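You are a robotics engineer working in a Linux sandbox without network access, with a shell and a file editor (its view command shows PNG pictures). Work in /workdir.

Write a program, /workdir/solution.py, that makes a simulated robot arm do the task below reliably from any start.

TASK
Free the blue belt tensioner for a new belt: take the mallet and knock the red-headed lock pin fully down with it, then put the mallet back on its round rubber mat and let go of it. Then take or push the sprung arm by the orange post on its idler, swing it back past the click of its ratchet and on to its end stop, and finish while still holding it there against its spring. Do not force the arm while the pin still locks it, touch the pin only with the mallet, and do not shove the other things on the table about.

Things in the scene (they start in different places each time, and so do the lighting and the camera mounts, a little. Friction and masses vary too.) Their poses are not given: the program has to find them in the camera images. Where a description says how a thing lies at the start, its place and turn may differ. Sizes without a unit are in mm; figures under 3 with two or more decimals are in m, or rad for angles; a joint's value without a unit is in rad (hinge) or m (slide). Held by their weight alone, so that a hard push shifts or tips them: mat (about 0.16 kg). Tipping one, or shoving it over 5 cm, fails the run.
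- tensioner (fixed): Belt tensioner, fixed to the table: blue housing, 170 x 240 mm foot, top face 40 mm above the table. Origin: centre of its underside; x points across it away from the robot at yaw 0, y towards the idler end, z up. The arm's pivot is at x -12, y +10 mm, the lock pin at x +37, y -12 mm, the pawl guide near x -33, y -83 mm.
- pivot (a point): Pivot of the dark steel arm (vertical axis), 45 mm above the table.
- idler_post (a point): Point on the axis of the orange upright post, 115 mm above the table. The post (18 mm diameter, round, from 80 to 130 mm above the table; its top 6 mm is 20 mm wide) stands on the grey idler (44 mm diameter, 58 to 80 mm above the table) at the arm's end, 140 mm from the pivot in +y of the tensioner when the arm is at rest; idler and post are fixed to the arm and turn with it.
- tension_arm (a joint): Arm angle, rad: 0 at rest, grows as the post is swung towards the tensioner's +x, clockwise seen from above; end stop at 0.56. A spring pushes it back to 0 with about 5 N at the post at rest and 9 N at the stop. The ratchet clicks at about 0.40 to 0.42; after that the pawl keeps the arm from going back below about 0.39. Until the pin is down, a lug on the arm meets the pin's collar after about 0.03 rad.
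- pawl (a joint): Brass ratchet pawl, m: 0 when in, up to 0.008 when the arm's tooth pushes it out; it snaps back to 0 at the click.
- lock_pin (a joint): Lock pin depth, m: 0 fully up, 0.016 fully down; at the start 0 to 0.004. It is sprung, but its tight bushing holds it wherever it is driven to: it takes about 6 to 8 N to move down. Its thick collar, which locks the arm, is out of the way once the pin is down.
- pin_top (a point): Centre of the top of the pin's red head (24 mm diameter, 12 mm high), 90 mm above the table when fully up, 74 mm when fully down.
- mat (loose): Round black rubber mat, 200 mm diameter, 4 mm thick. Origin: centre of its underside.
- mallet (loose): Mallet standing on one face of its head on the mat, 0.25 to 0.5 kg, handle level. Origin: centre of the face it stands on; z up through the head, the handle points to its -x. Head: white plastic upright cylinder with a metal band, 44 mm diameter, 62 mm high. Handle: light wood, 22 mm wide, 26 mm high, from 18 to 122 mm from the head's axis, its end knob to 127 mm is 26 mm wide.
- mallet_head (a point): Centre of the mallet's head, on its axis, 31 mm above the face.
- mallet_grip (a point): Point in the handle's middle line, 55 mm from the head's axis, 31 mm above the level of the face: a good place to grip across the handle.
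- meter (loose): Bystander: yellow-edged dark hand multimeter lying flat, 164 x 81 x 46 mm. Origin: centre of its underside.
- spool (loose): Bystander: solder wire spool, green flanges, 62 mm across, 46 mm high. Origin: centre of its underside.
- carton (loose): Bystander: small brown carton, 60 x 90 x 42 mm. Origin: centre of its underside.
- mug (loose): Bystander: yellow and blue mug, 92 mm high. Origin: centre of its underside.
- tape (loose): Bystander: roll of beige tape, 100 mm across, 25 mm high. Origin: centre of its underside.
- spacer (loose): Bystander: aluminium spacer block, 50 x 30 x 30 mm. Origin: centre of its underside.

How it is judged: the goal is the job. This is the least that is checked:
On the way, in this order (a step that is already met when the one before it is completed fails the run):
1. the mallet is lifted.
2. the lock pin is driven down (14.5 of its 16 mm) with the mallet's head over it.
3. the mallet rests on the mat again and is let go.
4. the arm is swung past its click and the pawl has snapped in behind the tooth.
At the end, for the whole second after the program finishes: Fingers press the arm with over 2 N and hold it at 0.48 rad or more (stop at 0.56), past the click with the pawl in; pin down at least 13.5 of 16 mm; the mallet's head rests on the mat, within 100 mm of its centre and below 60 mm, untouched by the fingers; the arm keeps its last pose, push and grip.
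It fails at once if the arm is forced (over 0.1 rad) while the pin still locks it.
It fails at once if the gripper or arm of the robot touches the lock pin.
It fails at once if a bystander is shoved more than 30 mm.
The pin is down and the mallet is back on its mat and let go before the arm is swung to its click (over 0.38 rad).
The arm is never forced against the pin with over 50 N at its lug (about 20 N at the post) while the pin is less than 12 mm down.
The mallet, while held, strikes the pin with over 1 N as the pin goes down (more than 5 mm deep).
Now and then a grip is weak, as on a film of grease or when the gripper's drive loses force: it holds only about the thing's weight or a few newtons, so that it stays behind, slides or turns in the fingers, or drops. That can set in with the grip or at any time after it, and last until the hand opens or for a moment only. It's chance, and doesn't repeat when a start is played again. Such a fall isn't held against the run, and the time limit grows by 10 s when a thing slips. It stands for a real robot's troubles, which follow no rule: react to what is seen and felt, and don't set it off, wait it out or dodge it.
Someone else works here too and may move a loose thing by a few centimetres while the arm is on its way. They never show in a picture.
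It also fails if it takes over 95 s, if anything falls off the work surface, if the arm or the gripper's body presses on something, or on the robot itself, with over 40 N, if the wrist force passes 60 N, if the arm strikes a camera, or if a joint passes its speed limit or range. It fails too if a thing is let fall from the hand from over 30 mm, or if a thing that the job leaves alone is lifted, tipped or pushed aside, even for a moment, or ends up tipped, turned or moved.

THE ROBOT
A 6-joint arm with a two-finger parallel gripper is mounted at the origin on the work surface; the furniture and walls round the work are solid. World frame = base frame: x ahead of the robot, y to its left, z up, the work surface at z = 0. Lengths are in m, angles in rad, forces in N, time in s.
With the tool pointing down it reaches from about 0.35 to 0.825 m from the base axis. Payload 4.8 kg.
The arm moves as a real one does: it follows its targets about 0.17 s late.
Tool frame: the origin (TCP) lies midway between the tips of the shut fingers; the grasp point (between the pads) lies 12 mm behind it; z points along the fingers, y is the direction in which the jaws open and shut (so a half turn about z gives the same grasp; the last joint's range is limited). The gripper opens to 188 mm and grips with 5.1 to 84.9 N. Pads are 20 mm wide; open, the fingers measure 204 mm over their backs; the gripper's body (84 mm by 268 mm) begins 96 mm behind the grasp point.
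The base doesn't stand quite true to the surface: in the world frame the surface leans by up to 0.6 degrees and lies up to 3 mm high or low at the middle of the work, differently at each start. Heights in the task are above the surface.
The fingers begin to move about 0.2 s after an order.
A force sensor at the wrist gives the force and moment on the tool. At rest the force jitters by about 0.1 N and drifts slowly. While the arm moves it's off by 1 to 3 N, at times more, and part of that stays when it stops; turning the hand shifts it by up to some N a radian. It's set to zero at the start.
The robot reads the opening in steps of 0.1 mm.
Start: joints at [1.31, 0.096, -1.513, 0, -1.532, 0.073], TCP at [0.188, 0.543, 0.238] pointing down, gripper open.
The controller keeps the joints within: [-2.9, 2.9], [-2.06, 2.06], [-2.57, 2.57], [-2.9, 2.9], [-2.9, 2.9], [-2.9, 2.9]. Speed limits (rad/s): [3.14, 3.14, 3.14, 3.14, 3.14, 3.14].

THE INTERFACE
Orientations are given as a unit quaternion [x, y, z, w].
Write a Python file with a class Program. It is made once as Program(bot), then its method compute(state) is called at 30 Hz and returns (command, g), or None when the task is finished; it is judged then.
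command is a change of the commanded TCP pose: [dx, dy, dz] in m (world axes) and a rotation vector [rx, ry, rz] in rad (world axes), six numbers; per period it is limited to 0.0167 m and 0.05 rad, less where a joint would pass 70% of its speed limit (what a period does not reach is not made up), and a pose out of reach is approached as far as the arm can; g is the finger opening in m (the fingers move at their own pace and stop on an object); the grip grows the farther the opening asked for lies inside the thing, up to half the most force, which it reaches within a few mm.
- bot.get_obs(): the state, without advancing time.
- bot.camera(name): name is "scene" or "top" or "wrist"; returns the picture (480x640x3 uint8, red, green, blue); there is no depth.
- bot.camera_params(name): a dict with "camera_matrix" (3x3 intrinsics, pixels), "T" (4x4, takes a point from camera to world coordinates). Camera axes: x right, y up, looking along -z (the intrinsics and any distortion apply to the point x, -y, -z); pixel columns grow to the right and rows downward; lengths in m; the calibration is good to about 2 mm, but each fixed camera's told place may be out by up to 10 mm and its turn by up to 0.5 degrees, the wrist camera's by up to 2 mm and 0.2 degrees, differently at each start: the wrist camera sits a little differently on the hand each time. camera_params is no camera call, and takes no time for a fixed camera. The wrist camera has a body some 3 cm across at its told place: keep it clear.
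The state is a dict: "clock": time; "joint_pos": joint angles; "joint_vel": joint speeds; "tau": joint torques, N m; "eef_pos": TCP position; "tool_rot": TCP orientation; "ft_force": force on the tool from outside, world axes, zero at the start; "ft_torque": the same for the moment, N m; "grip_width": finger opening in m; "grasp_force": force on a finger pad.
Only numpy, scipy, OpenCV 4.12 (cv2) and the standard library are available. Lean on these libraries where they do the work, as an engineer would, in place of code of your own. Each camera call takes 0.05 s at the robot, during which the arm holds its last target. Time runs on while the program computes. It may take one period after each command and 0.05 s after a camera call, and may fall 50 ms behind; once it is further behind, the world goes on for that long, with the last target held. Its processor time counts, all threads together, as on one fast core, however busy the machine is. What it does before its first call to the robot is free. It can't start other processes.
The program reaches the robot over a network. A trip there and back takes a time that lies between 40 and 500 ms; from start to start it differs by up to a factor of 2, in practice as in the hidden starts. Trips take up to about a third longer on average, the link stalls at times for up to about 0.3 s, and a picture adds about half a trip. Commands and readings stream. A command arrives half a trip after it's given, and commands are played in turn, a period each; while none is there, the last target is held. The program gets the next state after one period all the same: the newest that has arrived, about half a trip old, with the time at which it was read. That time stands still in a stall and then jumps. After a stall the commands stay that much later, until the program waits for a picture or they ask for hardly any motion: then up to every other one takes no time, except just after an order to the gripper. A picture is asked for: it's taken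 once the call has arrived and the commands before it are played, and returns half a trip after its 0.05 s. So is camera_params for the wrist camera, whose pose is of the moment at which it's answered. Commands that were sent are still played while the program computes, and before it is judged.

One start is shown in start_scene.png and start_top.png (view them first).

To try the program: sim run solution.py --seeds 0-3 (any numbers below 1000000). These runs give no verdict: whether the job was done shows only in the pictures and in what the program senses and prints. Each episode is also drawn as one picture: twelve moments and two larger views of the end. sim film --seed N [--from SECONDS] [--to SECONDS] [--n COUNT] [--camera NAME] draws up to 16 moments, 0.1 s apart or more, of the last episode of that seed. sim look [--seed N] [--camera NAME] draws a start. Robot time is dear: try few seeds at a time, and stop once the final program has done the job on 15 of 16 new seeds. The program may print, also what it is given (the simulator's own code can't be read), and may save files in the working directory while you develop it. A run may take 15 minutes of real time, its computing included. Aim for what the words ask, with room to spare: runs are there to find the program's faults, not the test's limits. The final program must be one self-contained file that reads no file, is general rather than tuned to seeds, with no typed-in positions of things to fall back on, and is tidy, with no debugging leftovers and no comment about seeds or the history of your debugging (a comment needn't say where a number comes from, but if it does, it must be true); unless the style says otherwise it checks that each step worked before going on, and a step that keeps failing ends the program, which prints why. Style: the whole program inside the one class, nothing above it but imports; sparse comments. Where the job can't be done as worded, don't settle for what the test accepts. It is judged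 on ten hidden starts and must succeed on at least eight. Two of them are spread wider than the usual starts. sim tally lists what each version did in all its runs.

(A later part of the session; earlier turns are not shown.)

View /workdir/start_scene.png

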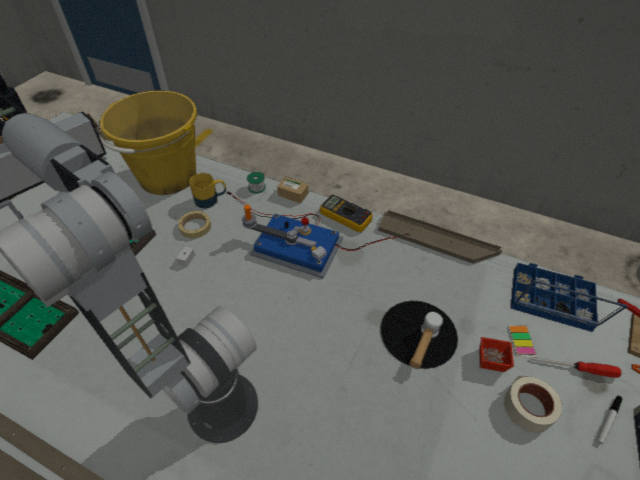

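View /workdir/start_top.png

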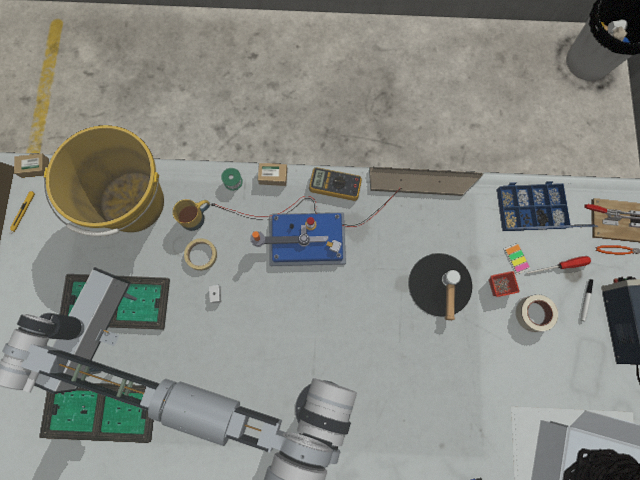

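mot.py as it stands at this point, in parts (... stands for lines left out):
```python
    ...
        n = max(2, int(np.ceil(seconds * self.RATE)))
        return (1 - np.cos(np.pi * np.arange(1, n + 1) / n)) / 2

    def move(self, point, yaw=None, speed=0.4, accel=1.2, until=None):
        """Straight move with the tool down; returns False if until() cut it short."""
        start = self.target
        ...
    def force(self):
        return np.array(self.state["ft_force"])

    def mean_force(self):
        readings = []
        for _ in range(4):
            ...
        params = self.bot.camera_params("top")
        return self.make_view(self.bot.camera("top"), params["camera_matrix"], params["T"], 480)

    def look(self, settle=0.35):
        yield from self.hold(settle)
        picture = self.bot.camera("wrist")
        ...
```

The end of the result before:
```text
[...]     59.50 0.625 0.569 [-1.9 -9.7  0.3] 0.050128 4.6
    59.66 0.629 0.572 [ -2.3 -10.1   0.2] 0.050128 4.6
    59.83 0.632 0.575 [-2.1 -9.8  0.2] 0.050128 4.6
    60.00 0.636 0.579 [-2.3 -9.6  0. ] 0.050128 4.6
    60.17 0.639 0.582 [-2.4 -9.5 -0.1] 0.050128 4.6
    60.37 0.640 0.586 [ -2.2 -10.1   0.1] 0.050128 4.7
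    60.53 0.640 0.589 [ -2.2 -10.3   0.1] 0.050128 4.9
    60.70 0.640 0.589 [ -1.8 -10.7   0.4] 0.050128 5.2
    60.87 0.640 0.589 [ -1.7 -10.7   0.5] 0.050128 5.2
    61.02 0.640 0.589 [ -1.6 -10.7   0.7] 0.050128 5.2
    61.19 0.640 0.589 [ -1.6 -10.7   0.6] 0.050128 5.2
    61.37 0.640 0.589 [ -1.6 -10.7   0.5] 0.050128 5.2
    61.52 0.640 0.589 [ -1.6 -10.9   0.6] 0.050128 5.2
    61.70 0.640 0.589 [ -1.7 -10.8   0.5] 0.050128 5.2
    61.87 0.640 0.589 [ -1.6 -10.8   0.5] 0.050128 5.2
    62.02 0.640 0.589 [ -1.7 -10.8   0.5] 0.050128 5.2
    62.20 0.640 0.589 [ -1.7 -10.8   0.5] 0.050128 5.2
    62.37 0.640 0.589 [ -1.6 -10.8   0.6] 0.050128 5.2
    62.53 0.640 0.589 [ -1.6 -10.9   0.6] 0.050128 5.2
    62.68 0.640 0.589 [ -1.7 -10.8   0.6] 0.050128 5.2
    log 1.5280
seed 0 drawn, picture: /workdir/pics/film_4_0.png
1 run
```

View /workdir/pics/film_4_0.png

```bash
cd /workdir; cat > show.py <<'E'
import sys,pickle,cv2,numpy as np
L,P=pickle.load(open(f'd/r{sys.argv[1]}.pkl','rb'))
ids=[int(a) for a in sys.argv[2:]] or range(len(P))
I=[]
for i in ids:
    im=P[i][0][...,::-1].copy(); im=im[:360] if P[i][3]<400 else im[100:460].copy()
    cv2.putText(im,'%d t=%.1f'%(i,P[i][4]['clock']),(5,25),0,.8,(0,0,255),2); I.append(im if len(ids)<=12 else cv2.resize(im,None,fx=.7,fy=.7))
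n=3 if len(ids)<=12 else 4
while len(I)%n: I.append(0*I[0])
cv2.imwrite('m.png',np.vstack([np.hstack(I[k:k+n]) for k in range(0,len(I),n)]))
E
python3 show.py 1.5280 1 2 4 5 7 8 -5 -4 -3 -2 -1
```

View /workdir/m.png

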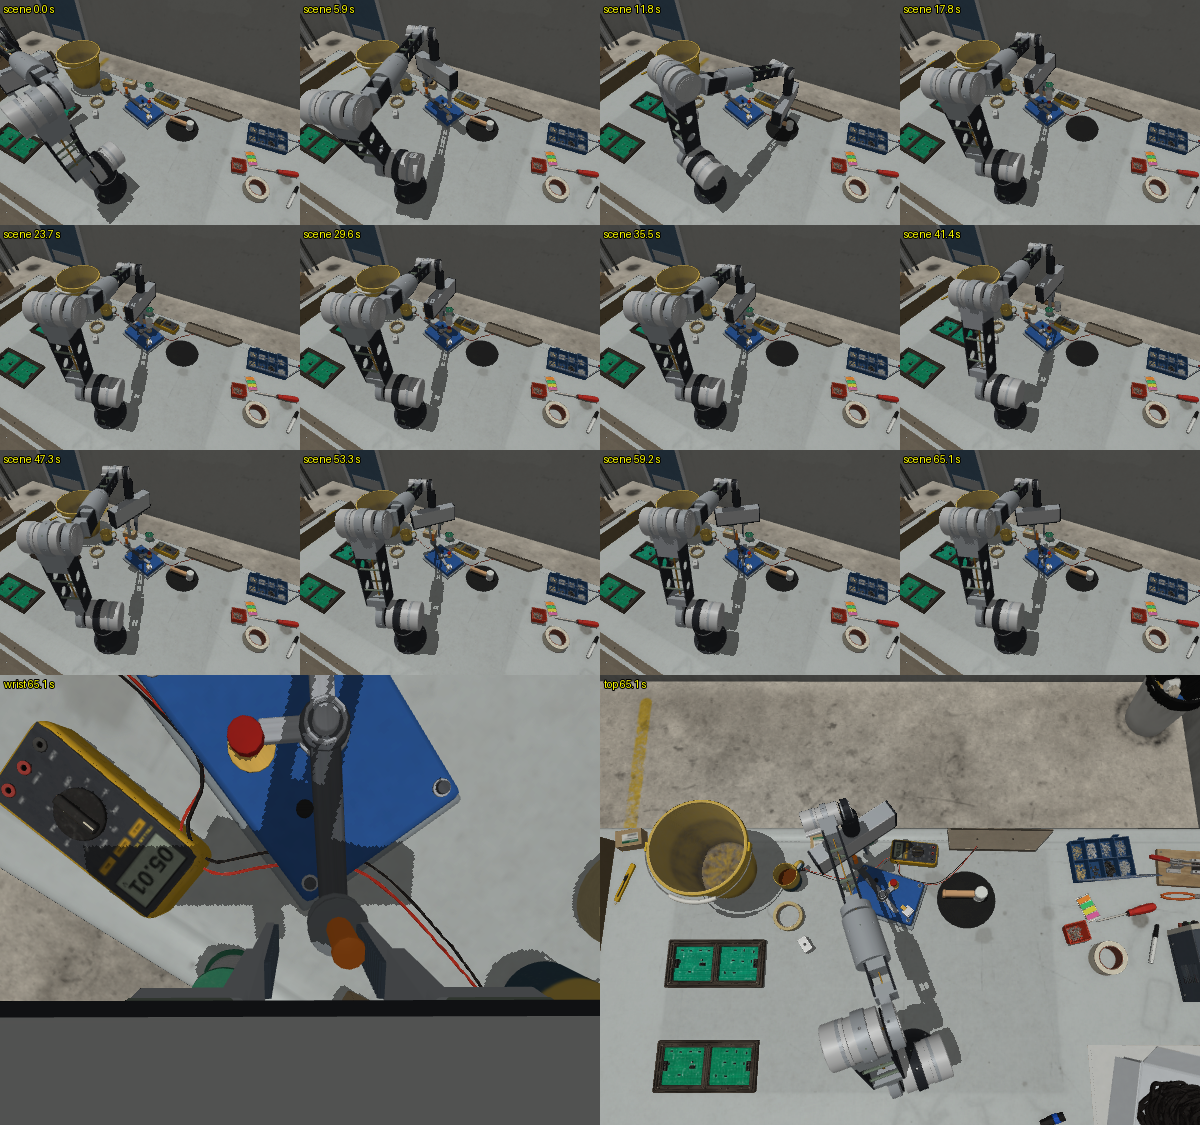

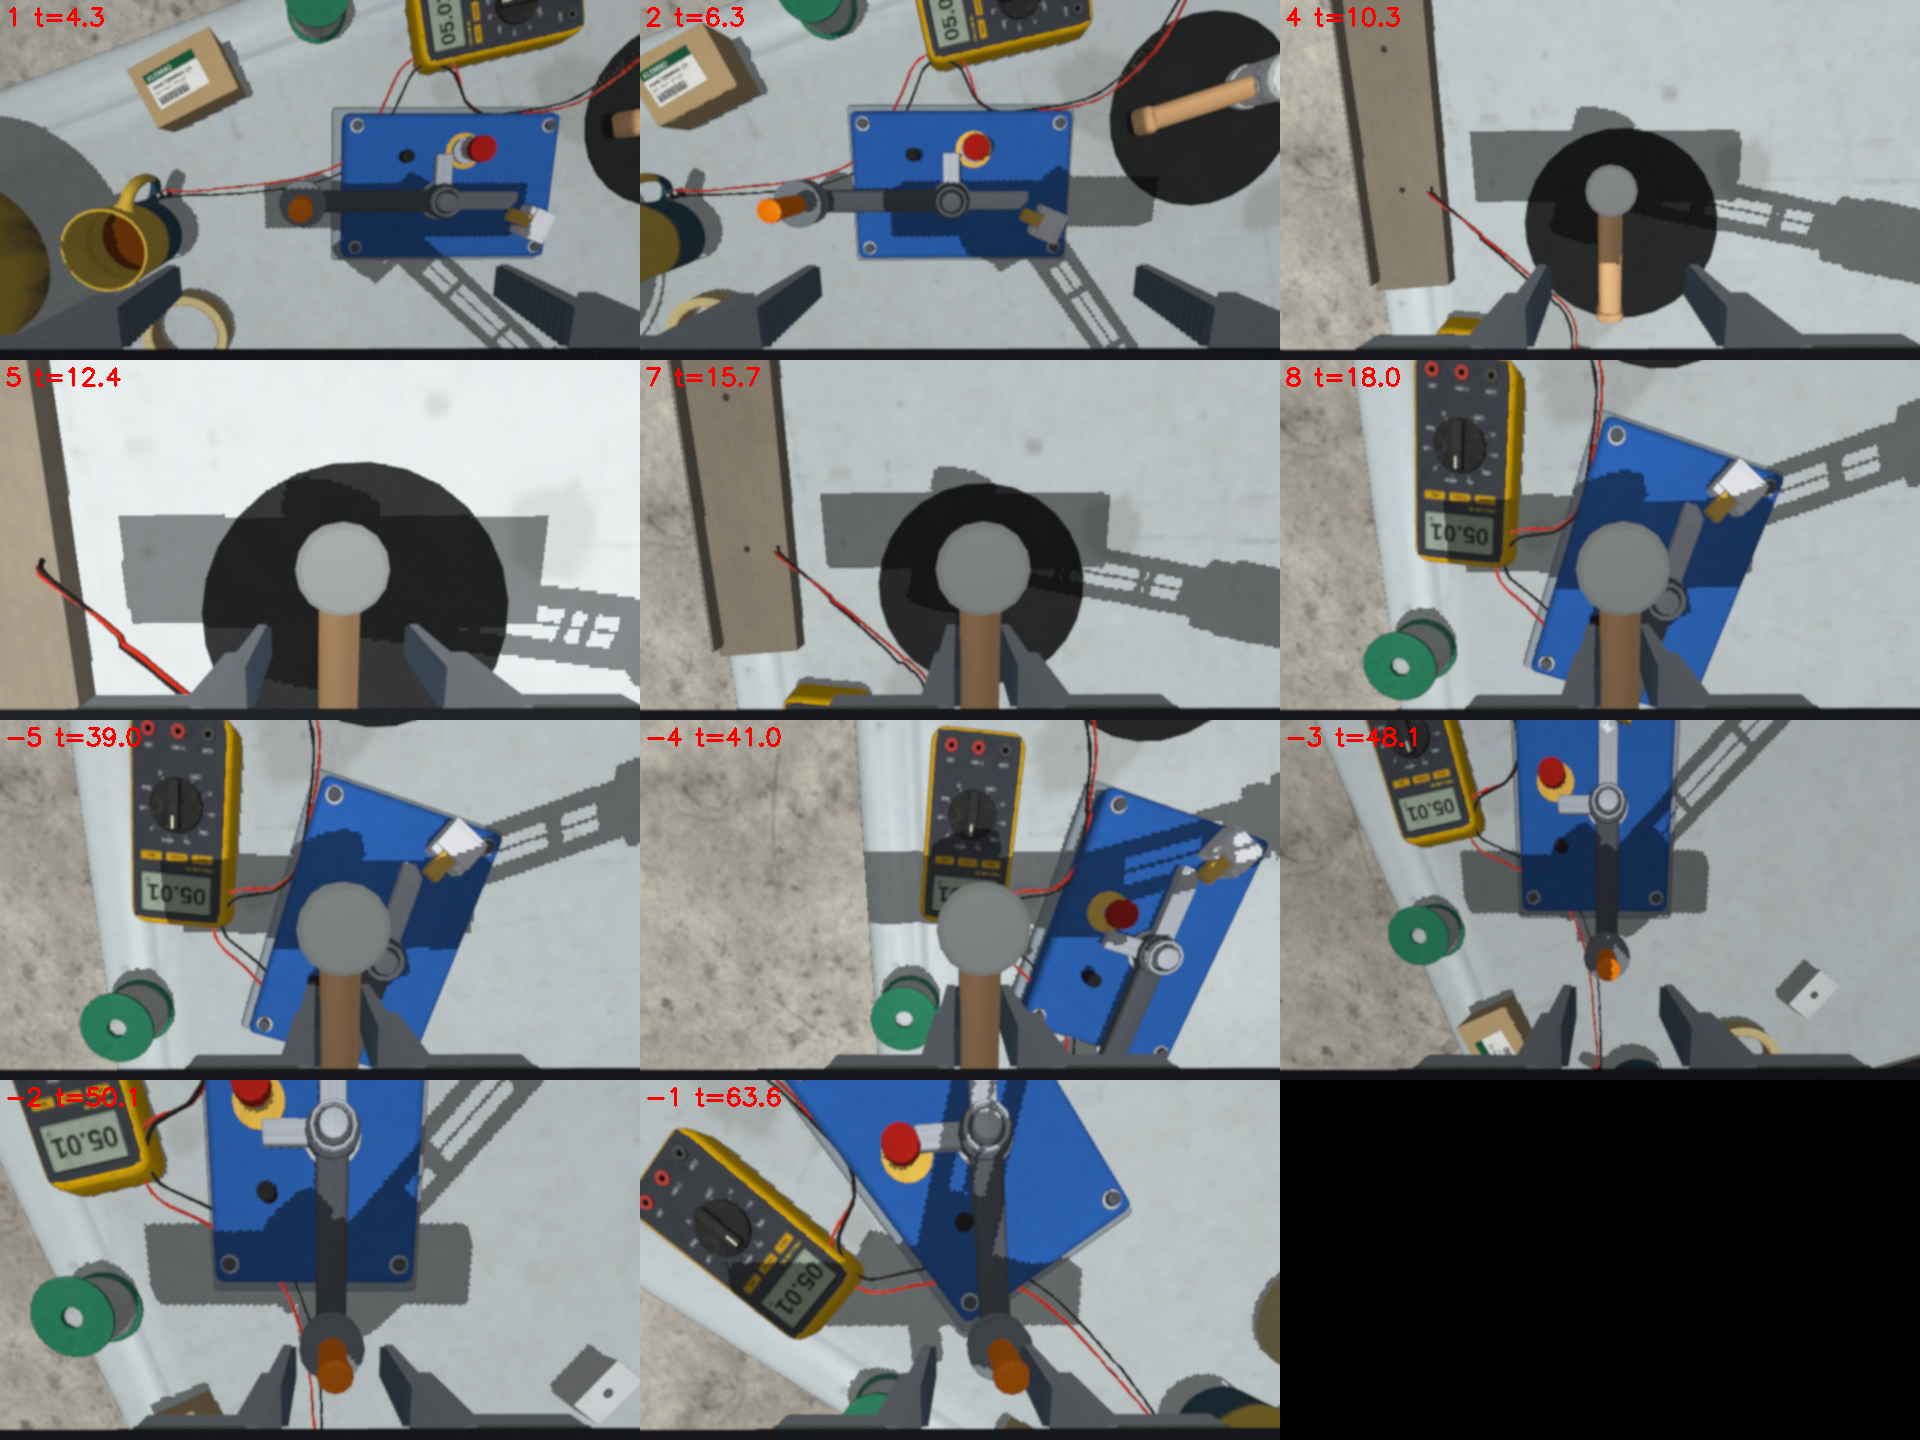

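```bash
cd /workdir; cat > head.py <<'E'
from itertools import product
from types import SimpleNamespace

import cv2
import numpy as np
from scipy.optimize import least_squares
from scipy.spatial.transform import Rotation


class Program:
    """Knock the lock pin down, put the mallet back, and hold the tensioner's arm at its stop.

    The steps are generators that yield one command per period. A pose is x, y, z, yaw, pitch, roll.
    """

    PIN = (0.037, -0.012)
    POST = (-0.012, 0.150)
    PIVOT = (-0.012, 0.010)
    ARM = 0.140
    STOP = 0.56
    PIN_DOWN = 0.074
    GRIP = 0.045  # from the head's axis
    PAD = 0.012
    LOOK_HEIGHT = 0.16
    CARRY_HEIGHT = 0.15
    WRIST_RANGE = 2.82
    RATE = 30

    def __init__(self, bot):
        self.bot = bot
        self.state = bot.get_obs()
        self.opening = self.state["grip_width"]
        self.tensioner = self.mat = self.mallet = None
        self.held = None  # pose of the mallet in the hand frame
        self.fallen = False
        self.pin_bottomed = False
        self.job = self.run()

    def compute(self, state):
        self.state = state
        try:
            return next(self.job), self.opening
        except StopIteration:
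            return None
        except RuntimeError as reason:
            self.say(f"giving up: {reason}")
            return None

    def say(self, text):
        print(f"{self.state['clock']:5.1f} s  {text}")

E
cat > job.py <<'E'
    # --------------------------------------------------------------------- job

    def run(self):
        self.set_up()
        self.survey()
        yield from self.locate_tensioner()
        for _ in range(2):
            yield from self.use_mallet()
            if (yield from self.pin_looks_down()) and (yield from self.swing_arm()):
                return
            self.pin_bottomed = False
        raise RuntimeError("the arm is still not free to swing to its stop")

    def set_up(self):
        asked = self.state["clock"]
        params = self.bot.camera_params("wrist")
        self.state = self.bot.get_obs()
        self.lag = 1.3 * (self.state["clock"] - asked) + 0.25
        self.wrist_matrix = params["camera_matrix"]
        self.wrist_mount = np.linalg.inv(self.hand_frame()) @ params["T"]
        self.sync()

    def survey(self):
        for camera in ("top", "top", "scene"):
            params = self.bot.camera_params(camera)
            view = self.make_view(self.bot.camera(camera), params["camera_matrix"], params["T"], 480)
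            self.tensioner = self.spot_tensioner(view, (0, 0), 0.88, 0.006)
            self.mat = self.spot_mat(view, (0, 0), 0.88)
            if self.tensioner is not None and self.mat is not None:
                self.mallet = self.spot_mallet([view], self.mat, 0.1, [0.035])[0]
                return
        raise RuntimeError("cannot find the tensioner and the mat")

    def locate_tensioner(self):
        views = []
        for side in (0.08, -0.06, 0.02, -0.03):
            yield from self.move(self.place(self.tensioner, [-0.05, side, 0.21]), self.wrap(self.tensioner[3]))
            views.append((yield from self.look(0.6)))
            self.sync()
            guess = self.spot_tensioner(views[-1], self.tensioner, 0.04, 0.003) if len(views) > 1 else None
            if guess is not None:
                pose, support = self.fit_tensioner(views[-2:], guess)
                if support > 0.4:
                    self.tensioner = pose
                    return
        raise RuntimeError("cannot make out the pin and the post")

    def use_mallet(self):
        for _ in range(6):
            if not (yield from self.pick_mallet()):
                continue
            if not self.pin_bottomed and self.held_level():
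                yield from self.knock_pin()
            if (yield from self.put_back()) and self.pin_bottomed:
                return
        raise RuntimeError("cannot put the mallet back" if self.pin_bottomed else "cannot knock the pin down")

    # ------------------------------------------------------- taking the mallet

    def pick_mallet(self):
        """Find, grip and lift the mallet; True if it is in the hand."""
        yield from self.rise(self.LOOK_HEIGHT)
        self.opening = 0.08
        if self.fallen:
            yield from self.find_fallen_mallet()
            along, self.opening = self.clearest_grip()
        elif (yield from self.approach_mallet()):
            along = self.GRIP
        else:
            return False
        point, yaw, pitch = self.grip_pose(along)
        if self.fallen:
            above = self.place(np.r_[point, yaw, pitch, 0], [0, 0, 0.035])
            yield from self.move([*above[:2], self.LOOK_HEIGHT], yaw, pitch)
            yield from self.move_z(above[2], speed=0.2)
            yield from self.catch_up()
        bumped = self.pushed_up(7)
        yield from self.move(point, yaw, pitch, speed=0.03 if self.fallen else 0.12, until=bumped)
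        yield from self.catch_up(bumped)
        if bumped():
            self.say("the fingers met something on the way down")
            yield from self.move_z(self.state["eef_pos"][2] + 0.002)
            if self.target[2] > point[2] + 0.018:
                return False
        if not (yield from self.close_on_handle()):
            return False
        self.held = np.array([along, 0, self.PAD + point[2] - self.target[2], 0, 0, 0])
        gripped_at = self.target[2]
        yield from self.move_z(gripped_at + 0.015, accel=0.5)
        self.track_held((yield from self.look()))
        if not self.empty() and (self.held_level() or self.fallen):
            self.say("mallet lifted")
            return True
        self.say("the mallet did not come up with the hand")
        if not self.empty():
            yield from self.move_z(gripped_at + 0.004, accel=0.5)
        yield from self.let_go()
        return False

    def approach_mallet(self):
        """Come down over the standing mallet, looking again in case it has been moved."""
        for _ in range(3):
            point, yaw, _ = self.grip_pose(self.GRIP)
            yield from self.move([*point[:2], self.LOOK_HEIGHT], yaw)
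            view = yield from self.look()
            self.track_mat(view)
            if not self.track_standing_mallet(view):
                return False
            point, yaw, _ = self.grip_pose(self.GRIP)
            yield from self.move(point + [0, 0, 0.06], yaw)
            view = yield from self.look()
            pose, support = self.fit([view], self.mallet_parts(), self.mallet, [0.01, 0.01, 0, 0.1, 0, 0])
            if support > 0.6:
                self.mallet = pose
                return True
            self.say("the mallet has moved")
        self.fallen = True
        return False

    def find_fallen_mallet(self):
        """Find the mallet, however it lies, from two wrist views."""
        self.opening = 0.188
        for spot in (self.mallet, self.tensioner, self.mat):
            bearing = np.arctan2(spot[1], spot[0])
            base = max(np.hypot(*spot[:2]) - 0.05, 0.36) * self.heading(bearing) + [0, 0, 0.22]
            views = []
            for side in (-0.06, 0.06):
                yield from self.move(base + side * self.heading(bearing + np.pi / 2), bearing)
                views.append((yield from self.look()))
            pose, support = self.fit_fallen_mallet(views, spot)
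            if support > 0.5:
                self.mallet = pose
                return
        raise RuntimeError("cannot find the mallet")

    def grip_pose(self, along):
        """TCP point, yaw and pitch for a grip on the handle, with the head under the wrist camera."""
        pitch = np.clip(self.mallet[4], -0.5, 0.5)
        grip = self.place(self.mallet, [-along, 0, 0])
        bearing = np.arctan2(grip[1], grip[0])
        wanted = bearing + self.wrap(self.mallet[3] - bearing)
        near = self.target[3] + self.wrap(wanted - self.target[3])
        # At the end of the wrist's range the closing jaws turn the mallet the rest of the way, about its head.
        yaw = self.reachable_yaw(near if abs(near - bearing) < np.pi + 0.08 else wanted, grip)
        grip[:2] = (self.mallet[:3] - along * np.cos(self.mallet[4]) * self.heading(yaw))[:2]
        point = self.place(np.r_[grip, yaw, pitch, 0], [0, 0, -self.PAD])
        point[2] = max(point[2], self.mat[2] + 0.011)
        return point, yaw, pitch

    def clearest_grip(self):
        """Place along the handle, and opening, that keep the fingers off the pin and the post."""
        options = []
        for along, opening in product((self.GRIP, 0.055, 0.07, 0.085, 0.1), (0.07, 0.046)):
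            point, yaw, pitch = self.grip_pose(along)
            into_hand = Rotation.from_euler("ZY", [yaw, pitch]).inv()
            axes = [[*at, z] for at, top in ((self.PIN, 0.085), (self.POST, 0.125)) for z in np.linspace(0.05, top, 8)]
            local = into_hand.apply(self.place(self.tensioner, axes) - point)
            half_width = opening / 2 + 0.008 + 0.25 * np.maximum(local[:, 2], 0)
            outside = np.c_[np.abs(local[:, 0]) - 0.012, np.abs(local[:, 1]) - half_width, -local[:, 2]]
            clearance = np.linalg.norm(np.maximum(outside, 0), axis=1).min() - 0.013
            options.append((min(clearance, 0.008), -along, opening))
        clearance, along, opening = max(options)
        if clearance < 0.002:
            raise RuntimeError("the mallet lies too close to the pin or the post to be gripped")
        return -along, opening

    def close_on_handle(self):
        opening = self.opening
        for _ in range(3):
            self.opening = 0.0
            yield from self.hold(self.lag + 0.8, until=lambda: self.state["grasp_force"] > 35)
            on_handle = 0.018 < self.state["grip_width"] < 0.036
            if on_handle and self.state["grasp_force"] > 25:
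                return True
            self.say("the grip is weak" if on_handle else "missed the handle")
            yield from self.let_go(opening)
            if not on_handle:
                break
        return False

    def empty(self):
        return self.state["grip_width"] < 0.015

    def held_level(self):
        """Whether the mallet sits in the hand well enough to strike with the fingers clear of the pin."""
        return (not self.empty() and self.held is not None and abs(self.held[4]) < 0.15
                and 0.036 < self.held[0] < 0.062 and abs(self.held[2] - self.PAD) < 0.008)

    def let_go(self, opening=0.06):
        self.opening = opening
        if (yield from self.hold(3, until=lambda: self.state["grip_width"] > opening - 0.008)):
            raise RuntimeError("the gripper does not open")

    # ------------------------------------------------ knocking and putting back

    def carry(self, head, height):
        """Bring the mallet's head over a point; False if the mallet is lost on the way."""
        offset = [0.03, 0, 0] if self.held is None else self.held[:3]
        yaw = self.target[3]
        for _ in range(3):
            point = self.place(np.r_[head[:2], 0, yaw, 0, 0], np.negative(offset))
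            yaw = self.reachable_yaw(self.target[3], point)
        return (yield from self.move([*point[:2], height], yaw, until=self.empty))

    def knock_pin(self):
        """Strike a little deeper each time until the pin is felt to stop the mallet dead."""
        seat = self.place(self.tensioner, [*self.PIN, self.PIN_DOWN])
        yield from self.rise(self.CARRY_HEIGHT)
        if not (yield from self.carry(seat, self.CARRY_HEIGHT)):
            return
        # The arm gives under load, so each stroke is aimed below the seat.
        for overshoot in (0.007, 0.010, 0.013, 0.016):
            self.track_held((yield from self.look(0.2)))
            if not self.held_level():
                self.say("the mallet has slipped")
                return
            seated = seat[2] - self.place(self.held, self.mallet_parts()[0][0])[:, 2].min()
            rest, felt = self.force()[2], []

            def feel():
                felt.append((self.force()[2] - rest, self.state["eef_pos"][2] - seated))
                return self.empty() or felt[-1][0] > 30

            if (yield from self.carry(seat, seated + 0.035)):
                yield from self.move_z(seated - overshoot, until=feel)
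                yield from self.hold(0.3, until=feel)
            yield from self.move_z(self.CARRY_HEIGHT, watch=feel)
            yield from self.catch_up(until=feel)
            force, height = max(felt)
            self.say(f"knock: {force:.0f} N, {1000 * height:+.1f} mm from the seat")
            if force > 15 and abs(height) < 0.006:
                self.pin_bottomed = True
                return

    def put_back(self):
        """Stand the mallet on the mat and let go; True if it is then seen to rest there."""
        yield from self.rise(self.CARRY_HEIGHT)
        if (yield from self.carry(self.parking_spot(), self.CARRY_HEIGHT)):
            view = yield from self.look()
            self.track_mat(view)
            self.track_held(view)
            yield from self.lower_onto_mat()
        self.mallet = np.r_[(self.hand_frame() @ [self.GRIP, 0, 0, 1])[:3], self.target[3], 0, 0]
        if self.empty():
            self.say("the mallet has dropped")
            yield from self.rise(self.LOOK_HEIGHT)
            self.fallen = True
            return False
        yield from self.let_go(0.08)
        yield from self.rise(self.LOOK_HEIGHT)
        if not self.track_standing_mallet((yield from self.look())) and self.pin_bottomed:
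            yield from self.find_fallen_mallet()
        distance = np.linalg.norm(self.mallet[:2] - self.mat[:2])
        self.say(f"mallet put down, its head {1000 * distance:.0f} mm from the mat's centre")
        return distance < 0.078

    def parking_spot(self):
        """Place for the head that keeps a level handle over the mat too."""
        return self.mat[:3] + (0.03 if self.held_level() else 0) * self.heading(self.target[3])

    def lower_onto_mat(self):
        hang = 0.1 if self.held is None else -min(self.place(self.held, points)[:, 2].min()
                                                  for points, _ in self.mallet_parts())
        surface = self.mat[2] + 0.004
        if not (yield from self.carry(self.parking_spot(), surface + max(hang, 0.005) + 0.007)):
            return
        touched = self.pushed_up(4)
        yield from self.catch_up(self.pushed_up(12))
        while not touched() and not self.empty() and self.target[2] > surface + 0.001:
            yield self.step_to(self.target - [0, 0, 0.0005, 0, 0, 0])
        if not self.empty() and (yield from self.catch_up(touched)):
            self.say("the mat was not felt")
        yield from self.move_z(self.state["eef_pos"][2])

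    # --------------------------------------------------------- swinging the arm

    def post_pose(self, angle, height, lead=0.0):
        """Hand pose with the jaws astride the post, lead metres ahead of it along its path."""
        path = self.wrap(self.tensioner[3]) - angle
        point = self.place(self.tensioner, [*self.PIVOT, height]) + self.ARM * self.heading(path + np.pi / 2)
        return np.r_[point + lead * self.heading(path), path - np.pi / 2, 0, 0]

    def pin_looks_down(self):
        self.opening = 0.05
        for height in (0.19, 0.16):
            pose = self.post_pose(0, height)
            yield from self.move(pose[:3], pose[3])
            view = yield from self.look()
            pose, support = self.fit_tensioner([view], self.tensioner)
            if support > 0.4:
                self.tensioner[[0, 1, 3]] = pose[[0, 1, 3]]
            depth = self.pin_depth(view)
            if depth is not None:
                self.say(f"pin seen {1000 * depth:.1f} mm down")
                if depth > 0.0135:
                    return True
        return False

    def swing_arm(self):
        """Push the post along its arc with one pad until the end stop is felt, and keep pressing."""
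        height, lead = 0.105, self.opening / 2 - 0.010

        def angle():
            reach = self.state["eef_pos"] - self.place(self.tensioner, [*self.PIVOT, 0])
            return self.wrap(self.tensioner[3] + np.pi / 2 - np.arctan2(reach[1], reach[0])) - lead / self.ARM

        def push():
            return (rest - self.force()) @ self.hand_frame()[:3, 1]

        def sweep(start, end, seconds, limit):
            for share in self.ease(seconds):
                if push() > limit:
                    return False
                yield self.step_to(self.post_pose(start + share * (end - start), height, lead))
            return (yield from self.catch_up(lambda: push() > limit))

        bumped = self.pushed_up(8)
        yield from self.move(self.post_pose(0, height)[:3], speed=0.15, until=bumped)
        free = yield from self.catch_up(bumped)
        rest = self.force()
        if free:
            yield from self.move(self.post_pose(0, height, lead)[:3])
            # A short first push cannot build up much force, should the pin still lock the arm.
            free = (yield from sweep(0, 0.075, 0.6, 10)) and (yield from sweep(0.075, 0.11, 0.4, 10))
        if free and (yield from sweep(0.11, self.STOP, 2.0, 20)):
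            for extra in np.arange(0, 0.022, 0.0002):
                if push() > 13.5:
                    break
                yield self.step_to(self.post_pose(self.STOP, height, lead + extra))
            yield from self.catch_up()
            yield from self.hold(0.3)
        self.say(f"arm at {angle():.2f} rad, pushed with {push():.1f} N")
        if angle() > self.STOP - 0.04 and push() > 12:
            self.say("done: holding the arm at its end stop")
            return True
        yield from self.move(self.post_pose(0 if angle() < 0.4 else 0.4, height)[:3], speed=0.05)
        yield from self.rise(self.LOOK_HEIGHT)
        if angle() > 0.2:
            raise RuntimeError("the arm swung, but its end stop was not felt")
        return False

E
python3 - <<'E'
s=open('mot.py').read()
a=s.index('    def move(self'); b=s.index('    def hold')
s=s[:a]+'''    def move(self, point, yaw=None, pitch=0.0, speed=0.4, accel=1.2, until=None, watch=None):
        """Straight, eased move; False if until() cut it short."""
        start = self.target
        change = np.r_[point, start[3] if yaw is None else yaw, pitch, 0] - start
        way, turn = np.linalg.norm(change[:3]), np.linalg.norm(change[3:])
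        seconds = max(np.pi / 2 * max(way / speed, turn / 1.4, (turn + way / 0.35) / 2.1),
                      np.pi * np.sqrt(max(way / accel, turn / 6) / 2))
        for share in self.ease(seconds):
            if watch:
                watch()
            if until and until():
                return False
            yield self.step_to(start + share * change)
        return True

    def move_z(self, z, **options):
        return (yield from self.move([*self.target[:2], z], pitch=self.target[4], **options))

    def rise(self, z):
        if self.target[2] < z - 0.001:
            yield from self.move_z(z)

'''+s[b:]
a=s.index('    def mean_force'); b=s.index('    def look(self')
s=s[:a]+'''    def pushed_up(self, newtons):
        """Test for an upward force this much above the present one."""
        rest = self.force()[2]
        return lambda: self.force()[2] - rest > newtons

'''+s[b:]
open('mot.py','w').write(s)
s=open('vis.py').read()
s=s.replace('def search(self, view, layers,','def search(self, layers,').replace('of (map, height,','of (view, map, height,')
s=s.replace('for _, _, shapes in layers for','for *_, shapes in layers for').replace('for image, z, _ in layers]','for view, image, z, _ in layers]').replace('for plan, (_, _, shapes)','for plan, (*_, shapes)')
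s=s.replace('''        """Model points in the world; a pose is x, y, z, yaw, pitch, roll."""\n''','')
a=s.index('    def spot_tensioner'); b=s.index('    def fit_tensioner')
s=s[:a]+'''    def spot_tensioner(self, view, centre, radius, step):
        housing = [(self.strip(-0.078, 0.078, 0.112), 2), (self.strip(-0.1, 0.1, 0.135), -1)]
        layers = [(view, view.blue, 0.04, housing),
                  (view, view.red, 0.085, [(self.disc(*self.PIN, 0.011), 0.5)]),
                  (view, view.orange, 0.115, [(self.disc(*self.POST, 0.011), 0.5)])]
        score, x, y, yaw = self.search(layers, centre, radius, step, 60)[0]
        return np.array([x, y, 0, yaw, 0, 0]) if score > 0.9 else None

    def spot_mat(self, view, centre, radius):
        layers = [(view, view.dark, 0.004, [(self.disc(0, 0, 0.098), 3), (self.disc(0, 0, 0.12), -3)])]
        score, x, y, _ = self.search(layers, centre, radius, 0.004, 1)[0]
        return np.array([x, y, 0, 0, 0, 0]) if score > 0.1 else None

    def spot_mallet(self, views, centre, radius, heights):
        """The likeliest level poses of the mallet, best first."""
        handle = [(self.strip(-0.125, -0.026, 0.010), 1.6), (self.strip(-0.14, -0.005, 0.024), -1.6)]
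        head = [(self.disc(0, 0, 0.02), 1.5), (self.disc(0, 0, 0.034), -1.2)]
        found = []
        for z in heights:
            layers = [layer for view in views
                      for layer in ((view, view.wood, z + 0.008, handle), (view, view.white, z + 0.022, head))]
            found += [(*peak, z) for peak in self.search(layers, centre, radius, 0.004, 48, 3)]
        return [np.array([x, y, z, yaw, 0, 0]) for _, x, y, yaw, z in sorted(found, reverse=True)]

    def track_mat(self, view):
        guess = self.spot_mat(view, self.mat, 0.08)
        if guess is not None:
            rim = [(self.drum(0.1, 0, 0.004, 0), (-1, 0, 0))]
            pose, support = self.fit([view], rim, guess, [0.02, 0.02, 0.004, 0, 0, 0])
            if support > 0.45:
                self.mat = pose

    def track_standing_mallet(self, view):
        pose, support = self.best_fit([view], self.mallet_parts(),
                                      self.spot_mallet([view], self.mallet, 0.1, [self.mat[2] + 0.035]),
                                      [0.01, 0.01, 0, 0.1, 0, 0])
        self.fallen = support < 0.72
        if not self.fallen:
            self.mallet = pose
        return not self.fallen

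    def fit_fallen_mallet(self, views, centre):
        """Try the likeliest handles either way round, tilted and rolled."""
        middles, guesses = [], []
        for level in self.spot_mallet(views, centre, 0.18, np.arange(0.025, 0.11, 0.02)):
            middle = self.place(level, [-0.075, 0, 0])
            if len(middles) < 2 and all(np.linalg.norm((middle - other)[:2]) > 0.03 for other in middles):
                middles.append(middle)
                for angles in product((level[3], level[3] + np.pi), (-0.35, 0, 0.35), (0, np.pi / 2)):
                    guesses.append(np.r_[self.place(np.r_[middle, angles], [0.075, 0, 0]), angles])
        parts, spread = self.mallet_parts(), [0.02, 0.02, 0.02, 0.2, 0.3, 0.6]
        pose, _ = self.best_fit(views, parts, guesses, spread, (14, 9, 5))
        rolled = [pose + [0, 0, 0, 0, 0, roll] for roll in np.arange(4) * np.pi / 4]
        return self.best_fit(views, parts, rolled, spread)

    def track_held(self, view):
        """See how the mallet sits in the hand: as before, or slid or turned between the pads."""
        if self.empty():
            return
        views, parts = [SimpleNamespace(P=view.P @ self.hand_frame(), rgb=view.rgb)], self.mallet_parts()
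        spread = [0.01, 0.003, 0.006, 0.03, 0.2, 0.02]
        before = np.array([self.GRIP, 0, self.PAD, 0, 0, 0]) if self.held is None else self.held.copy()
        before[5] = np.pi / 2 if self.state["grip_width"] > 0.024 else 0
        pose, support = self.fit(views, parts, before, spread)
        if support < 0.7:
            along = np.hypot(before[0], before[2] - self.PAD)
            turned = [[d * np.cos(pitch), 0, self.PAD - d * np.sin(pitch), 0, pitch, before[5]]
                      for d in (along, along + 0.015) for pitch in np.arange(-0.5, 1.6, 0.25)]
            pose, support = self.best_fit(views, parts, [pose] + turned, spread, (14, 9, 5, 3))
        self.held = pose if support > 0.5 else None

'''+s[b:]
s=s.replace('''    def spot_tensioner''','''    def best_fit(self, views, parts, guesses, *options):
        return max((self.fit(views, parts, guess, *options) for guess in guesses), key=lambda fit: fit[1])

    # -------------------------------------------------------- finding the things

    def spot_tensioner''')
a=s.index('        pin, support = max('); b=s.index('        return foot[2]')
s=s[:a]+'''        guesses = [foot - [0, 0, depth, 0, 0, 0] for depth in (0.004, 0.014)]
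        pin, support = self.best_fit([view], head, guesses, [0, 0, 0.02, 0, 0, 0])
'''+s[b:]
open('vis.py','w').write(s)
s=open('dev.py').read()
s+='''    def fit(s, views, parts, guess, *a):
        r = super().fit(views, parts, guess, *a)
        import sys; n = sys._getframe(1).f_code.co_name
        if n not in ('<genexpr>',): print('      %.1f' % s.state['clock'], n, r[0], '%.2f' % r[1], *(['w %.4f F %.0f' % (s.state['grip_width'], s.state['grasp_force'])] if n == 'track_held' else []))
        return r
    def best_fit(s, *a):
        r = super().best_fit(*a)
        import sys; print('      %.1f' % s.state['clock'], 'best', sys._getframe(1).f_code.co_name, r[0], '%.2f' % r[1]); return r
'''
open('dev.py','w').write(s)
E
cat head.py job.py mot.py vis.py > solution.py; cat solution.py dev.py > try.py; sim run try.py --seeds 1-4
```

```text
seed 1: ran (111.16 s, 2.97 s of it while the program computed)
  peaks (forces smoothed over 0.04 s; joint_speed as a share of its limit): {'wrist_N': 28.54, 'joint_speed': 0.27}
  printed:
          5.8 fit_tensioner [ 0.5198  0.1763 -0.0012  0.06    0.      0.    ] 0.74
          8.2 track_mat [ 0.4308 -0.2266 -0.001   0.      0.      0.    ] 0.92
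          8.2 best track_standing_mallet [ 0.472  -0.2069  0.034   5.607   0.      0.    ] 0.96
          9.8 approach_mallet [ 0.471  -0.2066  0.034   5.6058  0.      0.    ] 1.00
          13.3 track_held [ 0.0449  0.001   0.011  -0.0037  0.0074  0.0025] 1.00 w 0.0218 F 42
     13.3 s  mallet lifted
          16.3 track_held [ 0.0369  0.0005 -0.0086 -0.0072  0.1997  0.0421] 0.95 w 0.0218 F 42
     16.3 s  the mallet has slipped
          18.8 track_mat [ 0.431  -0.2258 -0.0014  0.      0.      0.    ] 0.88
          18.8 track_held [ 0.0451  0.0009  0.011  -0.0067  0.0021 -0.0029] 1.00 w 0.0218 F 42
          24.0 best track_standing_mallet [ 0.455  -0.2448  0.0336  5.6015  0.      0.    ] 0.98
     24.0 s  mallet put down, its head 31 mm from the mat's centre
          25.1 track_mat [ 0.43   -0.226  -0.0014  0.      0.      0.    ] 0.91
          25.1 best track_standing_mallet [ 0.4551 -0.2444  0.0336  5.602   0.      0.    ] 0.98
          26.7 approach_mallet [ 0.4544 -0.2443  0.0336  5.6014  0.      0.    ] 1.00
          30.2 track_held [ 0.0454  0.0009  0.0116 -0.0054  0.0047  0.0026] 1.00 w 0.0218 F 42
     30.2 s  mallet lifted
          33.3 track_held [ 0.0375  0.0004 -0.0078 -0.0094  0.1971  0.0412] 0.98 w 0.0218 F 42
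     33.3 s  the mallet has slipped
          35.9 track_mat [ 0.4311 -0.2255 -0.0013  0.      0.      0.    ] 0.88
          35.9 track_held [ 0.0455  0.0009  0.0115 -0.0074  0.0029  0.0004] 1.00 w 0.0218 F 42
          41.0 best track_standing_mallet [ 0.4551 -0.2447  0.0337  5.5983  0.      0.    ] 0.98
     41.0 s  mallet put down, its head 31 mm from the mat's centre
          42.2 track_mat [ 0.4295 -0.2256 -0.0023  0.      0.      0.    ] 0.90
          42.2 best track_standing_mallet [ 0.4548 -0.2441  0.0327  5.5973  0.      0.    ] 0.98
          43.8 approach_mallet [ 0.4545 -0.2445  0.0327  5.5983  0.      0.    ] 1.00
          47.2 track_held [0.0464 0.0021 0.0089 0.0189 0.011  0.0279] 1.00 w 0.0218 F 42
     47.2 s  mallet lifted
          50.4 track_held [ 0.0373  0.001  -0.0113  0.0037  0.2791  0.0497] 0.94 w 0.0218 F 42
     50.4 s  the mallet has slipped
          52.9 track_mat [ 0.4312 -0.2256 -0.0014  0.      0.      0.    ] 0.88
          52.9 track_held [0.0449 0.0015 0.0084 0.0043 0.0716 0.0008] 1.00 w 0.0218 F 42
          58.0 best track_standing_mallet [ 0.4542 -0.2436  0.0336  5.6013  0.      0.    ] 0.98
     58.0 s  mallet put down, its head 29 mm from the mat's centre
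          59.1 track_mat [ 0.4302 -0.2256 -0.0012  0.      0.      0.    ] 0.91
          59.1 best track_standing_mallet [ 0.4547 -0.243   0.0338  5.6017  0.      0.    ] 0.98
          60.8 approach_mallet [ 0.4539 -0.2434  0.0338  5.6008  0.      0.    ] 1.00
          64.2 track_held [ 0.0449  0.001   0.0115 -0.0047  0.0057  0.002 ] 1.00 w 0.0218 F 42
     64.2 s  mallet lifted
          67.4 track_held [ 0.037   0.0005 -0.008  -0.0064  0.1926  0.0446] 0.95 w 0.0218 F 42
     67.4 s  the mallet has slipped
          69.9 track_mat [ 0.4311 -0.2258 -0.0013  0.      0.      0.    ] 0.88
          69.9 track_held [ 0.045   0.0009  0.0114 -0.0071  0.0029 -0.0019] 1.00 w 0.0218 F 42
          75.1 best track_standing_mallet [ 0.4551 -0.2449  0.0337  5.5973  0.      0.    ] 0.98
     75.1 s  mallet put down, its head 31 mm from the mat's centre
          76.2 track_mat [ 0.4301 -0.2257 -0.0013  0.      0.      0.    ] 0.91
          76.2 best track_standing_mallet [ 0.4553 -0.2443  0.0337  5.5978  0.      0.    ] 0.97
          77.8 approach_mallet [ 0.4545 -0.2445  0.0337  5.5974  0.      0.    ] 1.00
          81.3 track_held [ 0.0454  0.0008  0.0116 -0.0082  0.0066  0.0045] 1.00 w 0.0218 F 42
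     81.3 s  mallet lifted
          84.4 track_held [ 0.0377  0.0003 -0.0083 -0.0099  0.1867  0.0469] 0.95 w 0.0218 F 42
     84.4 s  the mallet has slipped
          87.0 track_mat [ 0.4311 -0.2257 -0.0014  0.      0.      0.    ] 0.87
          87.0 track_held [ 0.0455  0.0007  0.0114 -0.0105  0.0025  0.0019] 1.00 w 0.0218 F 42
          92.1 best track_standing_mallet [ 0.4551 -0.2449  0.0336  5.5946  0.      0.    ] 1.00
     92.1 s  mallet put down, its head 31 mm from the mat's centre
          93.2 track_mat [ 0.4294 -0.2256 -0.0024  0.      0.      0.    ] 0.91
          93.2 best track_standing_mallet [ 0.4547 -0.2444  0.0326  5.595   0.      0.    ] 0.98
    log 1.5199
          94.9 approach_mallet [ 0.4544 -0.2448  0.0326  5.5944  0.      0.    ] 1.00
          98.4 track_held [ 0.045   0.0011  0.0125 -0.0023  0.004   0.0009] 1.00 w 0.0218 F 42
     98.4 s  mallet lifted
          101.5 track_held [ 0.0459 -0.0005  0.0024 -0.0191 -0.0503  0.0593] 0.56 w 0.0218 F 42
          101.5 best track_held [ 0.038   0.0006 -0.0195 -0.0042  0.4199  0.0337] 0.88
    101.5 s  the mallet has slipped
          104.4 track_mat [ 0.431  -0.2261 -0.0012  0.      0.      0.    ] 0.89
          104.4 track_held [0.0439 0.0015 0.0001 0.004  0.207  0.0031] 0.99 w 0.0218 F 42
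          109.5 best track_standing_mallet [ 0.4258 -0.2208  0.0338  5.5958  0.      0.    ] 0.96
    109.5 s  mallet put down, its head 7 mm from the mat's centre
    109.5 s  giving up: cannot knock the pin down
    log 1.5199
seed 2: stopped at 95.01 s: out of time (95.01 s, 6.36 s of it while the program computed)
  peaks (forces smoothed over 0.04 s; joint_speed as a share of its limit): {'wrist_N': 15.27, 'joint_speed': 0.68}
  printed:
          5.8 fit_tensioner [ 0.4972  0.05   -0.0012  6.1516  0.      0.    ] 0.69
          10.8 track_mat [-0.1585 -0.7796  0.0307  0.      0.      0.    ] 0.24
          10.8 best track_standing_mallet [-0.0548 -0.7735  0.035   5.7515  0.      0.    ] 0.10
          14.8 best fit_fallen_mallet [-0.0655 -0.7103  0.08    5.3685 -0.4449  0.1908] 0.32
          14.8 best fit_fallen_mallet [-0.0602 -0.7115  0.0633  5.322  -0.4464  0.1639] 0.37
          21.5 best fit_fallen_mallet [ 0.7034 -0.0953  0.0078  1.5512  0.0208  2.3904] 0.50
          21.5 best fit_fallen_mallet [ 0.6977 -0.0788  0.0219  1.4344  0.2869  3.1185] 0.52
     28.9 s  missed the handle
          34.6 best fit_fallen_mallet [ 0.527  -0.2846  0.0326  2.5092  0.0099  0.0843] 0.71
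          34.6 best fit_fallen_mallet [ 0.527  -0.2844  0.0327  2.513   0.0144  0.0849] 0.70
          43.8 track_held [ 0.0448 -0.0004  0.0101  0.0033 -0.0247 -0.0043] 1.00 w 0.0218 F 42
     43.8 s  mallet lifted
          46.4 track_held [ 0.0439 -0.001  -0.0009  0.0033 -0.0123  0.0352] 0.79 w 0.0218 F 42
     46.4 s  the mallet has slipped
          51.6 track_mat [-0.0859 -0.7496  0.0039  0.      0.      0.    ] 0.12
          51.6 track_held [ 0.0505 -0.0008  0.0307  0.0131 -0.0819 -0.1073] 0.51 w 0.0218 F 42
          51.6 best track_held [ 0.0433 -0.0001  0.0118  0.0309  0.0141 -0.0913] 0.64
          57.3 best track_standing_mallet [-0.1837 -0.7932  0.035   1.6327  0.      0.    ] 0.17
     57.3 s  mallet put down, its head 31 mm from the mat's centre
          62.8 best fit_fallen_mallet [-0.2245 -0.5835  0.0744  5.8343 -0.5534  0.4511] 0.47
          62.8 best fit_fallen_mallet [-0.2227 -0.5899  0.0877  5.7017 -0.4575  0.5086] 0.55
     69.7 s  missed the handle
          75.1 best fit_fallen_mallet [-0.2878 -0.7365  0.1174  4.4908 -0.0841  0.3457] 0.52
          75.1 best fit_fallen_mallet [-0.2857 -0.7369  0.124   4.5204 -0.1756  0.1655] 0.41
          81.6 best fit_fallen_mallet [ 0.6834 -0.2461  0.0481  4.5618 -0.306   0.6484] 0.54
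          81.6 best fit_fallen_mallet [ 0.6833 -0.2448  0.0465  4.6119 -0.2056  0.4736] 0.55
     89.5 s  missed the handle
    log 1.5496
seed 3: ran (35.13 s, 0.79 s of it while the program computed)
  peaks (forces smoothed over 0.04 s; joint_speed as a share of its limit): {'wrist_N': 20.52, 'joint_speed': 0.51}
  printed:
          5.8 fit_tensioner [ 0.5381 -0.0357 -0.0014  0.2557  0.      0.    ] 0.67
          7.7 track_mat [ 0.5453 -0.3253 -0.0042  0.      0.      0.    ] 0.96
          7.7 best track_standing_mallet [ 0.501  -0.309   0.0308  5.8816  0.      0.    ] 0.90
          9.1 approach_mallet [ 0.5007 -0.3082  0.0308  5.8815  0.      0.    ] 1.00
          12.2 track_held [ 0.0453 -0.0001  0.0124 -0.0007 -0.0035  0.0023] 0.99 w 0.0218 F 42
     12.2 s  mallet lifted
          14.6 track_held [ 0.045  -0.0004  0.0108 -0.0029 -0.0055 -0.007 ] 0.96 w 0.0218 F 42
     16.9 s  knock: 18 N, -3.2 mm from the seat
          18.8 track_mat [ 0.5448 -0.3259 -0.0045  0.      0.      0.    ] 0.84
          18.8 track_held [ 0.0454 -0.0001  0.0123 -0.0004 -0.0051  0.001 ] 0.99 w 0.0218 F 42
          23.1 best track_standing_mallet [ 0.5726 -0.3379  0.0305  5.8846  0.      0.    ] 0.93
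     23.1 s  mallet put down, its head 30 mm from the mat's centre
          25.7 fit_tensioner [ 0.5406 -0.0357 -0.0009  0.2558  0.      0.    ] 0.78
          25.7 pin_depth [ 0.5795 -0.0381 -0.0014  0.      0.      0.    ] 0.74
          25.7 best pin_depth [ 0.5795 -0.0381 -0.0193  0.      0.      0.    ] 0.58
     25.7 s  pin seen 17.9 mm down
     33.6 s  arm at 0.57 rad, pushed with 18.1 N
     33.6 s  done: holding the arm at its end stop
    log 1.5395
seed 4: stopped at 105.01 s: out of time (105.01 s, 2.1 s of it while the program computed)
  peaks (forces smoothed over 0.04 s; joint_speed as a share of its limit): {'wrist_N': 25.28, 'joint_speed': 0.41}
  printed:
          6.2 fit_tensioner [0.5639 0.1294 0.0008 6.039  0.     0.    ] 0.65
          9.2 track_mat [ 0.4807 -0.3923  0.0001  0.      0.      0.    ] 0.93
          9.2 best track_standing_mallet [ 0.512  -0.3725  0.0351  0.2373  0.      0.    ] 0.92
          10.7 approach_mallet [ 0.5123 -0.3723  0.0351  0.2363  0.      0.    ] 1.00
          14.2 track_held [ 0.0444 -0.0003  0.0119  0.0002  0.0049 -0.0058] 1.00 w 0.0217 F 42
     14.2 s  mallet lifted
          17.5 track_held [ 0.0387 -0.0005 -0.0067  0.0078  0.109   0.0526] 0.92 w 0.0217 F 42
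     17.5 s  the mallet has slipped
          20.4 track_mat [ 0.4813 -0.3921  0.0003  0.      0.      0.    ] 0.88
          20.4 track_held [ 0.0444 -0.0001  0.0118  0.0006  0.0084  0.0011] 1.00 w 0.0217 F 42
          25.4 best track_standing_mallet [ 0.5109 -0.3852  0.0353  0.2477  0.      0.    ] 0.94
     25.4 s  mallet put down, its head 30 mm from the mat's centre
          26.5 track_mat [ 0.4809 -0.3926  0.0001  0.      0.      0.    ] 0.91
          26.5 best track_standing_mallet [ 0.5109 -0.3847  0.0351  0.2484  0.      0.    ] 0.93
          28.1 approach_mallet [ 0.5106 -0.3846  0.0351  0.2478  0.      0.    ] 1.00
          31.5 track_held [0.0449 0.     0.012  0.0046 0.0072 0.0022] 1.00 w 0.0217 F 42
     31.5 s  mallet lifted
          34.9 track_held [ 0.0369 -0.0011 -0.0065 -0.0061  0.2094  0.0245] 0.96 w 0.0217 F 42
     34.9 s  the mallet has slipped
          37.9 track_mat [ 0.4811 -0.3922  0.0001  0.      0.      0.    ] 0.87
          37.9 track_held [ 0.0432 -0.     -0.0005  0.0023  0.2223 -0.0066] 0.99 w 0.0218 F 42
          42.9 best track_standing_mallet [ 0.4722 -0.3944  0.0351  0.261   0.      0.    ] 0.92
     42.9 s  mallet put down, its head 9 mm from the mat's centre
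          44.1 track_mat [ 0.4819 -0.3922 -0.0004  0.      0.      0.    ] 0.97
          44.1 best track_standing_mallet [ 0.4734 -0.3941  0.0346  0.2629  0.      0.    ] 0.92
          45.7 approach_mallet [ 0.4721 -0.3941  0.0346  0.2606  0.      0.    ] 1.00
          49.1 track_held [ 0.0451 -0.      0.0127  0.004   0.0038 -0.0018] 1.00 w 0.0217 F 42
     49.1 s  mallet lifted
          52.6 track_held [ 0.0373 -0.0008 -0.0058  0.0003  0.198   0.0348] 0.96 w 0.0217 F 42
     52.6 s  the mallet has slipped
          55.5 track_mat [ 0.4813 -0.3922  0.0002  0.      0.      0.    ] 0.87
          55.5 track_held [ 0.0451 -0.0001  0.0126  0.001   0.0023 -0.0046] 1.00 w 0.0217 F 42
          60.5 best track_standing_mallet [ 0.5108 -0.3842  0.0352  0.273   0.      0.    ] 0.94
     60.5 s  mallet put down, its head 31 mm from the mat's centre
          61.6 track_mat [ 0.4808 -0.3927  0.0002  0.      0.      0.    ] 0.90
          61.6 best track_standing_mallet [ 0.5105 -0.3842  0.0352  0.2709  0.      0.    ] 0.93
          63.2 approach_mallet [ 0.5103 -0.3839  0.0352  0.2717  0.      0.    ] 0.99
          66.6 track_held [ 0.0451 -0.      0.012   0.004   0.0041 -0.0059] 1.00 w 0.0217 F 42
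     66.6 s  mallet lifted
          70.0 track_held [ 0.0384 -0.0005 -0.0067  0.0065  0.1548  0.0438] 0.95 w 0.0217 F 42
     70.0 s  the mallet has slipped
          72.9 track_mat [ 0.4816 -0.392   0.0002  0.      0.      0.    ] 0.88
          72.9 track_held [ 0.0452 -0.      0.0117  0.0034  0.0028 -0.0014] 1.00 w 0.0217 F 42
          78.0 best track_standing_mallet [ 0.511  -0.3838  0.0352  0.2854  0.      0.    ] 0.94
     78.0 s  mallet put down, its head 31 mm from the mat's centre
          79.1 track_mat [ 0.4809 -0.3925  0.0002  0.      0.      0.    ] 0.90
          79.1 best track_standing_mallet [ 0.5108 -0.3836  0.0352  0.2845  0.      0.    ] 0.92
          80.7 approach_mallet [ 0.5104 -0.3834  0.0352  0.2847  0.      0.    ] 1.00
          84.1 track_held [0.0448 0.0001 0.012  0.0049 0.0087 0.0059] 1.00 w 0.0217 F 42
     84.1 s  mallet lifted
          87.5 track_held [ 0.0371 -0.0009 -0.0065 -0.0015  0.198   0.0345] 0.92 w 0.0217 F 42
     87.5 s  the mallet has slipped
          90.4 track_mat [ 0.4813 -0.3922  0.0002  0.      0.      0.    ] 0.87
          90.4 track_held [ 0.045  -0.0002  0.0118 -0.0013  0.0019 -0.0047] 1.00 w 0.0217 F 42
    log 1.5171
          95.4 best track_standing_mallet [ 0.5103 -0.3837  0.0352  0.2966  0.      0.    ] 0.94
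     95.4 s  mallet put down, its head 30 mm from the mat's centre
          96.5 track_mat [ 0.4806 -0.3929  0.0003  0.      0.      0.    ] 0.90
          96.5 best track_standing_mallet [ 0.5101 -0.3838  0.0353  0.2952  0.      0.    ] 0.93
          98.0 approach_mallet [ 0.51   -0.3832  0.0353  0.2966  0.      0.    ] 1.00
          101.5 track_held [0.0451 0.0001 0.0119 0.0064 0.0069 0.0021] 1.00 w 0.0217 F 42
    101.5 s  mallet lifted
seed 1 drawn, picture: /workdir/pics/film_8_1.png
seed 2 drawn, picture: /workdir/pics/film_8_2.png
seed 3 drawn, picture: /workdir/pics/film_8_3.png
seed 4 drawn, picture: /workdir/pics/film_8_4.png
4 run
```

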